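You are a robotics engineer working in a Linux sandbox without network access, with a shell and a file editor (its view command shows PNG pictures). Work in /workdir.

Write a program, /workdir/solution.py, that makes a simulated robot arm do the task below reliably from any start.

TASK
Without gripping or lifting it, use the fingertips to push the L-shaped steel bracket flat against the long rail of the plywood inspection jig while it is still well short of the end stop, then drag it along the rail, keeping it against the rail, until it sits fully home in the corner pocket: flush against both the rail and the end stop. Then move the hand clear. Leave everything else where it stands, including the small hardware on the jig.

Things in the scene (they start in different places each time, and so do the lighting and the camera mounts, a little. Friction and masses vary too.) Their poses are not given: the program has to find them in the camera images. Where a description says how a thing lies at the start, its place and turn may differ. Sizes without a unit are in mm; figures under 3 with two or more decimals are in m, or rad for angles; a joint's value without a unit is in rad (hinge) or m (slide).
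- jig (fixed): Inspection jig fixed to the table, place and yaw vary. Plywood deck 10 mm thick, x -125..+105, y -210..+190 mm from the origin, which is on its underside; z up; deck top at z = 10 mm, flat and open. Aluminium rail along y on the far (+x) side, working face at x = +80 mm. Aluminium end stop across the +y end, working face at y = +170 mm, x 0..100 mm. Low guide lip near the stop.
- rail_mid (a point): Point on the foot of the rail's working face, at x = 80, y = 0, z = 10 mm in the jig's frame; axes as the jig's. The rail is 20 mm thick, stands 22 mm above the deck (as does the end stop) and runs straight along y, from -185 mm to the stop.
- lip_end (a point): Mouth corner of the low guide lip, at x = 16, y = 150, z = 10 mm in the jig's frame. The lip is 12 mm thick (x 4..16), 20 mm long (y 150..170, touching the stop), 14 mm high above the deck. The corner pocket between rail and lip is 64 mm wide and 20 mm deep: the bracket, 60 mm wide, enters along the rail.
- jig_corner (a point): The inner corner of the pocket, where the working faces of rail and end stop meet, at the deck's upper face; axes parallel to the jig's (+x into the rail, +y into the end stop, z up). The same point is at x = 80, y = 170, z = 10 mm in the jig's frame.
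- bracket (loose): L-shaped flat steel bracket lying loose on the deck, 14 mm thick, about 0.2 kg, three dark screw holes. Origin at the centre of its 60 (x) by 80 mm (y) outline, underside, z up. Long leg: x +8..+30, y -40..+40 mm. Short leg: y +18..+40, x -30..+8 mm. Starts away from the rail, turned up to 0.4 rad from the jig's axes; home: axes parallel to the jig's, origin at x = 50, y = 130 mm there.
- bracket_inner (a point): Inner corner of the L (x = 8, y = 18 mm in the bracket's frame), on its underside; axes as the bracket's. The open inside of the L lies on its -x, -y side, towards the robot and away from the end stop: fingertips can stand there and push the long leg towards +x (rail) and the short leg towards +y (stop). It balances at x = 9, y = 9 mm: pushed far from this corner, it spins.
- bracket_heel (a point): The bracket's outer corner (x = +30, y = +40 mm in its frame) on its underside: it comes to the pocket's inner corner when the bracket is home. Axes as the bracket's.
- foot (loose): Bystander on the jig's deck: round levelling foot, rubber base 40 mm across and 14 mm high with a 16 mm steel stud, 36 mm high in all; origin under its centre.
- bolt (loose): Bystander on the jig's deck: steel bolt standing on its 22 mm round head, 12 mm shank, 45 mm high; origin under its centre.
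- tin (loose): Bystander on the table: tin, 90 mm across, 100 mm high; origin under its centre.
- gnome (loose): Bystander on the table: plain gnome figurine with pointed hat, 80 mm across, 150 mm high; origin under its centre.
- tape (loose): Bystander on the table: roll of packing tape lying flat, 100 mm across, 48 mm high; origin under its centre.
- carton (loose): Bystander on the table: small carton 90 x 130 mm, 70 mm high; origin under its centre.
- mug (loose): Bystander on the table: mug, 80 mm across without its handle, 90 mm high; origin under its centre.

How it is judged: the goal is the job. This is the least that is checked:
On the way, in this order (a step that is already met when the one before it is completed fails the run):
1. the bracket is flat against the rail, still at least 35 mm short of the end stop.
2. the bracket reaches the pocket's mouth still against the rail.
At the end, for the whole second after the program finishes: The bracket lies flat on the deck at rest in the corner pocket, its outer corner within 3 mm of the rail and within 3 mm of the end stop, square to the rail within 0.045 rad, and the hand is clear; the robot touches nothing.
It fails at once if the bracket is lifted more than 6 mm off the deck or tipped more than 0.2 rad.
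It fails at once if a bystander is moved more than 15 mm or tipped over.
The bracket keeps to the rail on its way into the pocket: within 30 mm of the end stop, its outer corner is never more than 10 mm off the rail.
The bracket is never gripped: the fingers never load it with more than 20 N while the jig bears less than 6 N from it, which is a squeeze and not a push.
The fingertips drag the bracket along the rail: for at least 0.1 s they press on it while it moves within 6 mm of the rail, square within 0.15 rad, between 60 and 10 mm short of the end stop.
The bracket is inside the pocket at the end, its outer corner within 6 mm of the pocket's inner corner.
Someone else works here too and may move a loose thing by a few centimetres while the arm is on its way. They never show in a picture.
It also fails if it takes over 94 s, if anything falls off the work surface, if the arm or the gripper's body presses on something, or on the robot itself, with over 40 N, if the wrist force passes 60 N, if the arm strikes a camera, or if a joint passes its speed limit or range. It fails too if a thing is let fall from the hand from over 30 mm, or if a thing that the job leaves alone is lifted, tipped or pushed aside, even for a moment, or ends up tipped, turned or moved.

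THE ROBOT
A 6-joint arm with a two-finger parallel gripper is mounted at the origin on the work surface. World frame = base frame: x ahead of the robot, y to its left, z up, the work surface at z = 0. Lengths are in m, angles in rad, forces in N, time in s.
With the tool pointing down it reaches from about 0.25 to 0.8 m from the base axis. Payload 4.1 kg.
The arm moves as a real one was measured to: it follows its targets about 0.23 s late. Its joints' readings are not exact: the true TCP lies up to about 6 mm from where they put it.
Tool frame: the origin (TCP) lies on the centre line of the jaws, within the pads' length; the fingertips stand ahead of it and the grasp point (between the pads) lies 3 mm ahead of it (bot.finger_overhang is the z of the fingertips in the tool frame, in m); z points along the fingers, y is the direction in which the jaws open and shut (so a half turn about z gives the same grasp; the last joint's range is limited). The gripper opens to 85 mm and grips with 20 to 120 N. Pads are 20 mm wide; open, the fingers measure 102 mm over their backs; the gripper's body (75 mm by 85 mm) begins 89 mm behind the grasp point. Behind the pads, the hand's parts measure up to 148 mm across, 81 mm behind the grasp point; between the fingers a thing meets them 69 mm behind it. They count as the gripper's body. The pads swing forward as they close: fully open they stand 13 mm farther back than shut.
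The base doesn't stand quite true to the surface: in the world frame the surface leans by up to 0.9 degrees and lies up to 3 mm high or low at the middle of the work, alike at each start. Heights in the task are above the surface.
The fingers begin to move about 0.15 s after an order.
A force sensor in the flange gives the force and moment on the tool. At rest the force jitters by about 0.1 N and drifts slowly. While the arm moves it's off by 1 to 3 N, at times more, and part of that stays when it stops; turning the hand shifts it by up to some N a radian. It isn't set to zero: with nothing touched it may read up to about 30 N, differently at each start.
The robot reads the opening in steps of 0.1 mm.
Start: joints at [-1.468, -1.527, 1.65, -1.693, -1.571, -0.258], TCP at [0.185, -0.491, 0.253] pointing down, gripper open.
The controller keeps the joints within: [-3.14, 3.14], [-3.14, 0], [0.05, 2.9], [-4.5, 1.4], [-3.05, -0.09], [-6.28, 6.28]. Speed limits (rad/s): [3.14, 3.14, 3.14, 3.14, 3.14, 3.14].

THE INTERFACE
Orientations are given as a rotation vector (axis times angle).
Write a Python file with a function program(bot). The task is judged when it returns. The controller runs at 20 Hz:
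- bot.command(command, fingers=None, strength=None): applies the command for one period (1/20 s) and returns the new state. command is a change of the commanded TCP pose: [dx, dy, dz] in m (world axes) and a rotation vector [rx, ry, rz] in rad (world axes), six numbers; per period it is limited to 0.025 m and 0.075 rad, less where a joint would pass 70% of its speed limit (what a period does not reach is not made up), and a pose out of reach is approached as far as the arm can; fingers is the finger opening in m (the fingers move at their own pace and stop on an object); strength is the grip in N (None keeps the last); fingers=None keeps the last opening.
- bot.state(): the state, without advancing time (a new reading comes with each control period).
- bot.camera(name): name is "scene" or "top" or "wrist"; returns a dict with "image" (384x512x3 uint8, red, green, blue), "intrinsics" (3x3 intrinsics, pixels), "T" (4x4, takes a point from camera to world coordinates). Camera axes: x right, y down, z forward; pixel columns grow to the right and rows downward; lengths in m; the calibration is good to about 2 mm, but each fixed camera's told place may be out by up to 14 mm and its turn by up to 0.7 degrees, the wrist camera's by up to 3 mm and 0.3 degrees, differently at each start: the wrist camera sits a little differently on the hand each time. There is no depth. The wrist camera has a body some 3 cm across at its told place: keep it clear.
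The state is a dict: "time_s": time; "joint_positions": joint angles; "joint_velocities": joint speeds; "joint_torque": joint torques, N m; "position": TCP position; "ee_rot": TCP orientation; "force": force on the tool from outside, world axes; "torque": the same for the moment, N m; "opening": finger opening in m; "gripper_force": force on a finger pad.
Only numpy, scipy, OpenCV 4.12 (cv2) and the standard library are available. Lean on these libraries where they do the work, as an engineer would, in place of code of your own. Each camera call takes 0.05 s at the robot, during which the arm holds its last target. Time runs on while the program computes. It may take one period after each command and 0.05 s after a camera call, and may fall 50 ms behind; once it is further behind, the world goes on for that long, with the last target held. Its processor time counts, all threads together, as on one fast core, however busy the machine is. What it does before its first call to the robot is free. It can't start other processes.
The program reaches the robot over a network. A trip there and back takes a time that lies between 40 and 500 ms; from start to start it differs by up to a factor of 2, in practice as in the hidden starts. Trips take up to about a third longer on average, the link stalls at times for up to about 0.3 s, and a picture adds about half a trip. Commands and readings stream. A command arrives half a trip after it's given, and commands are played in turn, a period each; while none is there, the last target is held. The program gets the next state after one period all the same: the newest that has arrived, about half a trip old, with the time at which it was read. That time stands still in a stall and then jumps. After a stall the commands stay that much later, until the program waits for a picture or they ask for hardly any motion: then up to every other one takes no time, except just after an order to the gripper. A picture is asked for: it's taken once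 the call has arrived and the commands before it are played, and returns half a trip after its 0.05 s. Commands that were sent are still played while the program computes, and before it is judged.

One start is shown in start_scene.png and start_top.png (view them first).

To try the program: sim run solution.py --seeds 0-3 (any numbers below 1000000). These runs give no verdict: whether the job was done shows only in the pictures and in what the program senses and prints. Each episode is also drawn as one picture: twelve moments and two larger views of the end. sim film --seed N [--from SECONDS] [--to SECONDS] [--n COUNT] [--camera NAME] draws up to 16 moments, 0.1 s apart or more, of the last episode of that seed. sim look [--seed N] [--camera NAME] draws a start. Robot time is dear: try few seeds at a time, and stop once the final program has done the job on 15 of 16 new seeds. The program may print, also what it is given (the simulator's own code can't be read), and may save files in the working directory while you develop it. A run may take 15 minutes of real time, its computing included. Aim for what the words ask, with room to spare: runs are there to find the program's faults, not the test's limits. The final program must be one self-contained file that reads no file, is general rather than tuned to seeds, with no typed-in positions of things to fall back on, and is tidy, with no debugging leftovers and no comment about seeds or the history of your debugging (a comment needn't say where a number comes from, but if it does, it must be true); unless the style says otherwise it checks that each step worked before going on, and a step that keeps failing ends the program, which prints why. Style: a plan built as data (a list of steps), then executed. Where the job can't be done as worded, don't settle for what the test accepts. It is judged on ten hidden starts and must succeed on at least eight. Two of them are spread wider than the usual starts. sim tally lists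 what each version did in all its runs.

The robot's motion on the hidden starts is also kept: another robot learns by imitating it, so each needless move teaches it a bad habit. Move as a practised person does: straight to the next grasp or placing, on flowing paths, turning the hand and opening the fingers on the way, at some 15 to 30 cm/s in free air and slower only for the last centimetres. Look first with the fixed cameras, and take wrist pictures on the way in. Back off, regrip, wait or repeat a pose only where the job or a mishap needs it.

View /workdir/start_scene.png

View /workdir/start_top.png

```bash
cd /workdir; ls -la; sim --help; sim run --help; sim look --help; sim film --help; python3 -V; nproc
```

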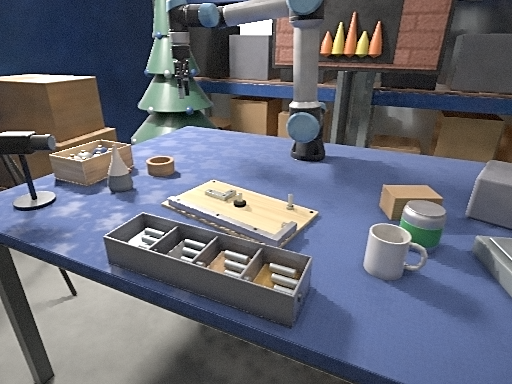

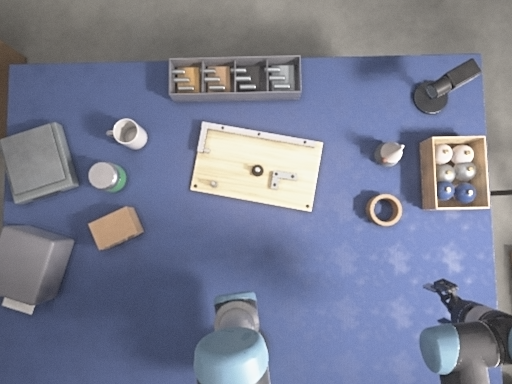

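```text
total 592
drwxr-xr-x  3 agent agent   4096 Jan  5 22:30 .
drwxr-xr-x 23 root  root    4096 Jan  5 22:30 ..
drwxr-xr-x  2 agent agent   4096 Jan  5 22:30 pics
-rw-r--r--  1 agent agent 327477 Jan  1  1970 start_scene.png
-rw-r--r--  1 agent agent 264025 Jan  1  1970 start_top.png
usage: sim [-h] {run,look,film,tally} ...

positional arguments:
  {run,look,film,tally}

options:
  -h, --help            show this help message and exit
usage: sim run [-h] [--seeds SEEDS] [--film] program

positional arguments:
  program

options:
  -h, --help     show this help message and exit
  --seeds SEEDS
  --film
usage: sim look [-h] [--seed SEED] [--camera CAMERA]

options:
  -h, --help       show this help message and exit
  --seed SEED
  --camera CAMERA
usage: sim film [-h] [--seed SEED] [--from START] [--to STOP] [--n N]
                [--camera CAMERA]

options:
  -h, --help       show this help message and exit
  --seed SEED
  --from START
  --to STOP
  --n N
  --camera CAMERA
Python 3.13.15
4
```

```bash
cd /workdir; ls -la . pics; sim tally; for s in 0 1 2 3; do sim look --seed $s --camera top; done; sim look --seed 0 --camera wrist; ls pics
```

```text
.:
total 592
drwxr-xr-x  3 agent agent   4096 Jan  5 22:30 .
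drwxr-xr-x 23 root  root    4096 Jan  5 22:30 ..
drwxr-xr-x  2 agent agent   4096 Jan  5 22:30 pics
-rw-r--r--  1 agent agent 327477 Jan  1  1970 start_scene.png
-rw-r--r--  1 agent agent 264025 Jan  1  1970 start_top.png

pics:
total 8
drwxr-xr-x 2 agent agent 4096 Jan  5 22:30 .
drwxr-xr-x 3 agent agent 4096 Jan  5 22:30 ..
no runs yet
picture: /workdir/pics/look_1.png
picture: /workdir/pics/look_2.png
picture: /workdir/pics/look_3.png
picture: /workdir/pics/look_4.png
picture: /workdir/pics/look_5.png
look_1.png
look_2.png
look_3.png
look_4.png
look_5.png
```

```bash
cd /workdir; for s in 4 5 6 7 8 9 10 11; do sim look --seed $s --camera top; done; python3 -c "
import cv2,numpy as np
ims=[cv2.imread(f'pics/look_{i}.png') for i in [1,2,3,4,6,7,8,9,10,11,12,13]]
print(ims[0].shape)
cv2.imwrite('m.png',np.vstack([np.hstack(ims[i:i+3]) for i in range(0,12,3)]))
"
```

View /workdir/m.png

View /workdir/pics/look_5.png

```text
picture: /workdir/pics/look_6.png
picture: /workdir/pics/look_7.png
picture: /workdir/pics/look_8.png
picture: /workdir/pics/look_9.png
picture: /workdir/pics/look_10.png
picture: /workdir/pics/look_11.png
picture: /workdir/pics/look_12.png
picture: /workdir/pics/look_13.png
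(384, 512, 3)
```

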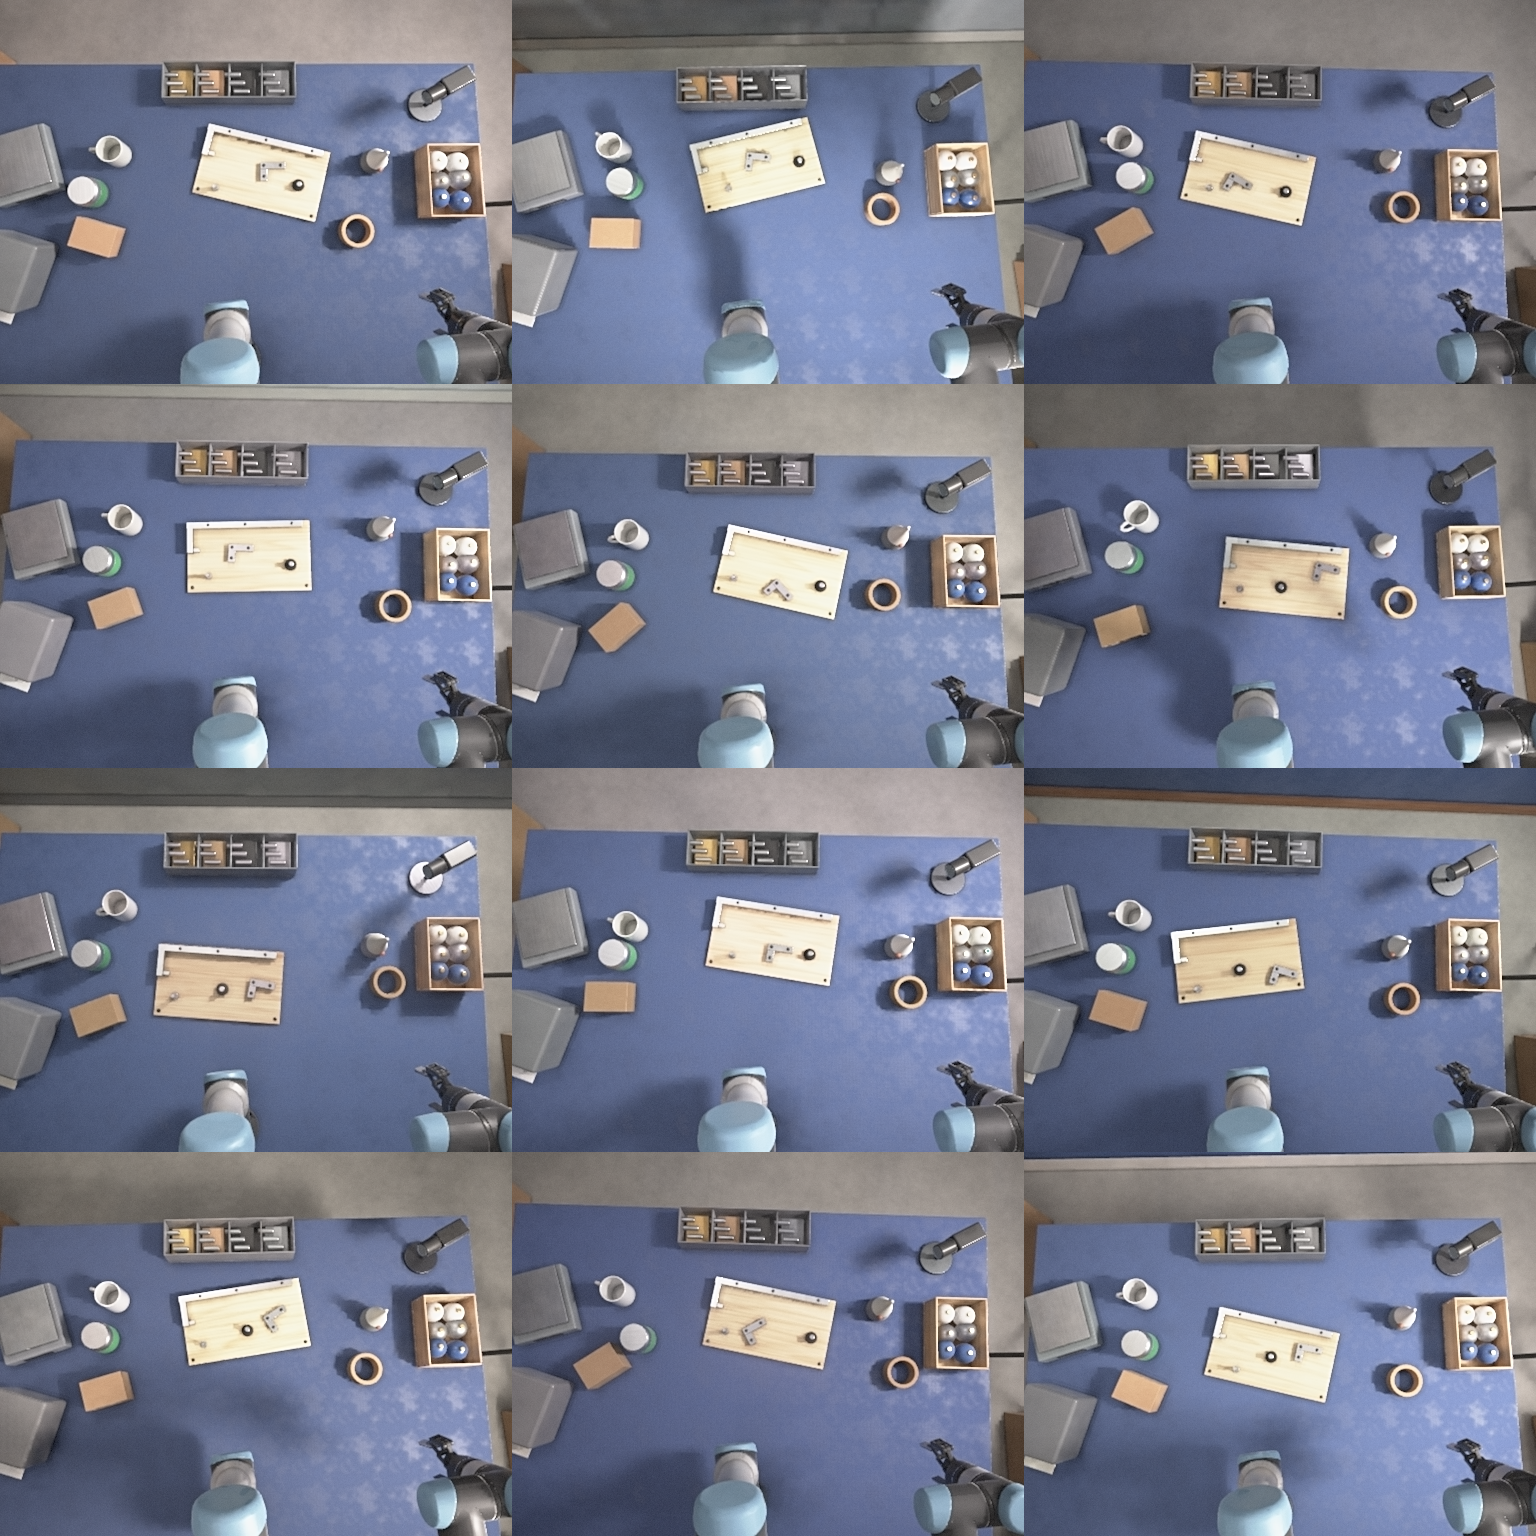

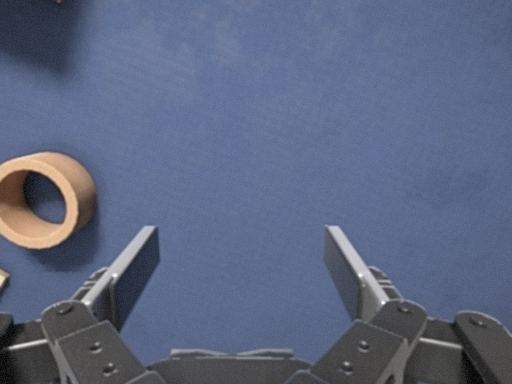

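```bash
cd /workdir; mkdir -p data; cat > probe0.py <<'E'
import numpy as np, pickle, time
def program(bot):
    np.set_printoptions(precision=4,suppress=True)
    s=bot.state(); print(s); print(bot.finger_overhang, [a for a in dir(bot) if not a.startswith('_')])
    d={}
    for n in ['top','scene','wrist']:
        c=bot.camera(n); d[n]=c; print(n,c.keys(),c['intrinsics'],c['T'],bot.state()['time_s'])
    for i in range(30):
        s=bot.command([0]*6,fingers=0.0)
        print(s['time_s'],s['opening'],s['force'],s['gripper_force'])
    d['closed']=bot.camera('wrist'); d['s']=bot.state(); print(bot.finger_overhang)
    pickle.dump(d,open('data/p0_%d.pkl'%int(d['top']['image'].sum()),'wb'))
E
sim run probe0.py --seeds 0; ls data
```

```text
seed 0: ran (4.23 s)
  peaks (forces smoothed over 0.04 s; joint_speed as a share of its limit): {'wrist_N': 0.19, 'joint_speed': 0.0}
  printed:
    {'time_s': 0.0, 'joint_positions': array([-1.4681, -1.5271,  1.6496, -1.6932, -1.5708, -0.2581]), 'joint_velocities': array([ 0.0004, -0.0002, -0.0006, -0.0006, -0.0003, -0.    ]), 'joint_torque': array([  0.2773, -24.9137, -22.9539,  -2.5122,   0.0265,   0.0023]), 'position': array([ 0.1853, -0.4912,  0.2532]), 'ee_rot': array([-2.5839,  1.7868,  0.0001]), 'force': array([  9.2527,  17.9466, -30.071 ]), 'torque': array([ 0.5783, -0.0253,  0.1644]), 'gripper_force': 0.0, 'opening': 0.085436}
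    0.022 ['PlanningError', 'camera', 'command', 'finger_overhang', 'state']
    top dict_keys(['image', 'intrinsics', 'T']) [[367.8762   0.     252.0937]
     [  0.     367.8762 192.963 ]
     [  0.       0.       1.    ]] [[-0.013  -0.9948  0.1012  0.4004]
     [-0.9999  0.0131 -0.0003 -0.0518]
     [-0.001  -0.1012 -0.9949  1.1813]
     [ 0.      0.      0.      1.    ]] 0.2333
    scene dict_keys(['image', 'intrinsics', 'T']) [[319.629    0.     251.8764]
     [  0.     319.629  188.5514]
     [  0.       0.       1.    ]] [[-0.4272  0.365  -0.8272  1.3287]
     [ 0.9039  0.195  -0.3808  0.3461]
     [ 0.0223 -0.9104 -0.4132  0.4578]
     [ 0.      0.      0.      1.    ]] 0.6
    wrist dict_keys(['image', 'intrinsics', 'T']) [[358.4028   0.     251.9514]
     [  0.     358.4028 187.5791]
     [  0.       0.       1.    ]] [[-0.936  -0.3418 -0.0841  0.2043]
     [-0.352   0.9094  0.2214 -0.5601]
     [ 0.0008  0.2368 -0.9716  0.4208]
     [ 0.      0.      0.      1.    ]] 0.9167
    0.95 0.085436 [  9.2213  17.6741 -29.9204] 0.0
    1.0 0.085436 [  9.2922  17.9479 -30.2065] 0.0
    1.1 0.085436 [  9.2163  17.9882 -30.1096] 0.0
    1.1417 0.085436 [  9.2973  17.9489 -30.1524] 0.0
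    1.1917 0.085436 [  9.0675  17.8083 -29.9755] 0.0
    1.2417 0.085436 [  9.174   18.0356 -30.0919] 0.0
    1.275 0.085436 [  9.3485  17.8457 -30.0251] 0.0
    1.325 0.080666 [  9.2545  17.8202 -30.3562] 0.0
    1.3667 0.074518 [  9.0325  18.3091 -30.156 ] 0.0
    1.4167 0.066992 [  9.2682  18.0269 -30.1828] 0.0
    1.4833 0.057028 [  9.0679  17.8966 -30.1281] 0.0
    1.5083 0.053212 [  9.4584  18.041  -30.2925] 0.0
    1.5583 0.045792 [  9.1381  17.8153 -30.3918] 0.0
    1.65 0.032012 [  9.2567  18.2432 -30.0949] 0.0
    1.6667 0.029468 [  9.4184  17.9583 -30.1732] 0.0
    1.7083 0.023214000000000002 [  9.3508  17.982  -29.9879] 0.0
    1.7583 0.015688 [  9.3961  17.6666 -30.099 ] 0.0
    1.8083 0.008268 [  9.3534  18.09   -30.0958] 0.0
    1.8833 0.000212 [  9.4421  17.927  -30.027 ] 0.0
    1.95 0.0 [  9.4751  18.0608 -29.9349] 0.0
    2.0 0.0 [  9.2691  17.7391 -29.8812] 0.0
    2.05 0.0 [  9.2322  17.718  -30.3077] 0.0
    2.0667 0.0 [  9.431   17.8088 -30.2016] 0.0
    2.1083 0.0 [  9.1263  17.9686 -30.0934] 0.0
    2.1833 0.0 [  9.1569  18.1811 -29.9292] 0.0
    2.2417 0.0 [  9.1826  17.9125 -29.944 ] 0.0
    2.2917 0.0 [  9.0516  18.2163 -30.2999] 0.0
    2.325 0.0 [  9.32    17.7649 -30.2737] 0.0
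    2.375 0.0 [  9.2612  17.8685 -30.0988] 0.0
    2.4417 0.0 [  9.1934  18.0405 -30.0993] 0.0
    0.022
seed 0 drawn, picture: /workdir/pics/film_1_0.png
1 run
p0_77403971.pkl
```

```bash
cd /workdir; python3 -c "
import pickle,cv2,numpy as np,glob
from scipy.spatial.transform import Rotation as R
np.set_printoptions(precision=4,suppress=True)
d=pickle.load(open(glob.glob('data/p0*')[0],'rb'))
s=d['s'];H=np.eye(4);H[:3,:3]=R.from_rotvec(s['ee_rot']).as_matrix();H[:3,3]=s['position']
print(H);print(np.linalg.inv(H)@d['closed']['T'])
a=cv2.resize(d['closed']['image'][...,::-1],None,fx=2,fy=2,interpolation=cv2.INTER_CUBIC)
b=cv2.resize(d['top']['image'][108:236,176:346,::-1],(1024,768),interpolation=cv2.INTER_CUBIC)
cv2.imwrite('m.png',np.vstack([a,b]))
"
```

View /workdir/m.png

View /workdir/pics/film_1_0.png

```text
[[ 0.353  -0.9356 -0.      0.1853]
 [-0.9356 -0.353   0.0001 -0.4912]
 [-0.0001 -0.     -1.      0.2532]
 [ 0.      0.      0.      1.    ]]
[[-0.0011 -0.9716 -0.2367  0.0711]
 [ 1.     -0.0012  0.0005  0.0065]
 [-0.0008 -0.2367  0.9716 -0.1676]
 [ 0.      0.      0.      1.    ]]
```

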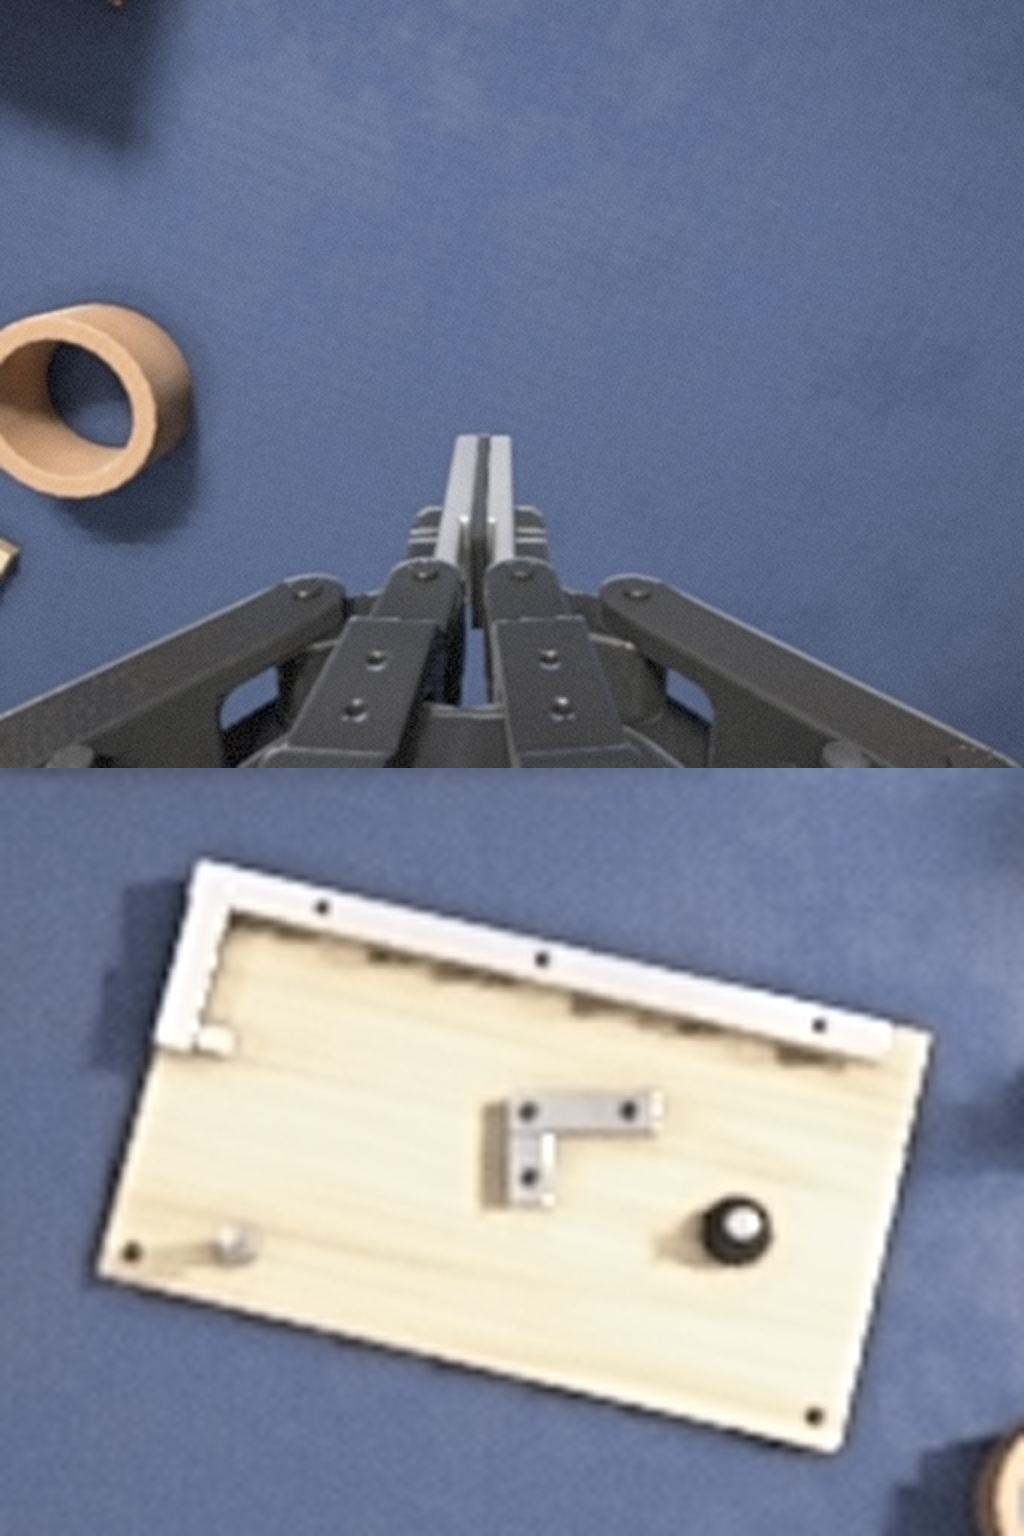

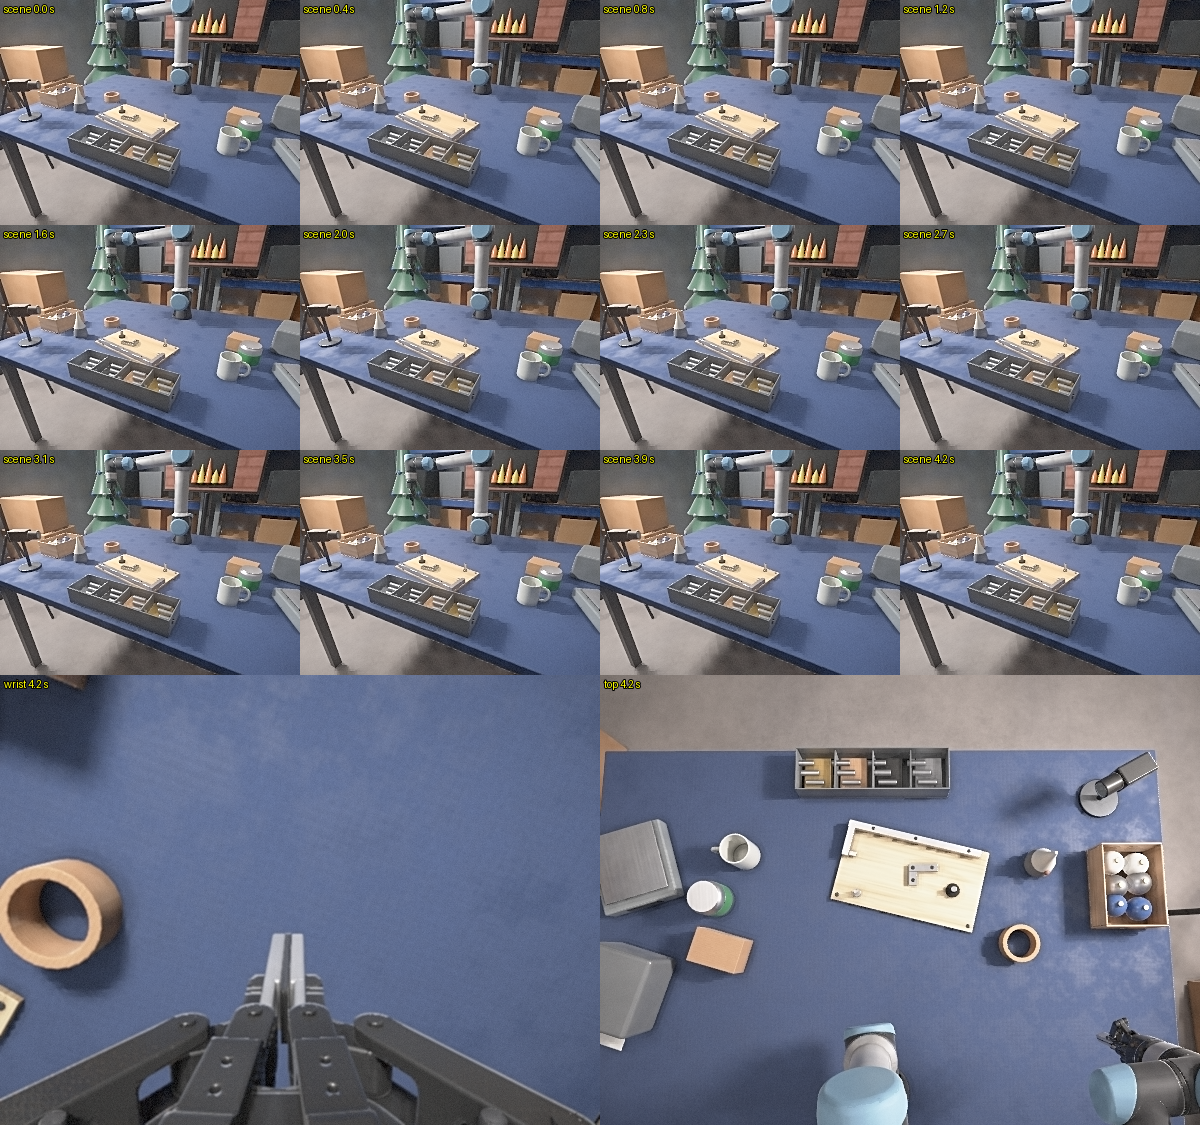

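```bash
cd /workdir; mkdir -p tops; i=0; for n in 1 2 3 4 6 7 8 9 10 11 12 13; do cp pics/look_$n.png tops/$i.png; i=$((i+1)); done
for s in $(seq 12 35); do f=$(sim look --seed $s --camera top | awk '{print $2}'); mv $f tops/$s.png; done
python3 -c "
import cv2,numpy as np
ims=[cv2.resize(cv2.imread(f'tops/{i}.png')[95:275,130:360],None,fx=1.4,fy=1.4,interpolation=cv2.INTER_CUBIC) for i in range(12,36)]
cv2.imwrite('m.png',np.vstack([np.hstack(ims[i:i+6]) for i in range(0,24,6)]))
"; python3 -c "import mujoco" ; python3 -c "import matplotlib; print('mpl')"
```

View /workdir/m.png

```text
Traceback (most recent call last):
  File "<string>", line 1, in <module>
    import matplotlib; print('mpl')
    ^^^^^^^^^^^^^^^^^
ModuleNotFoundError: No module named 'matplotlib'
```

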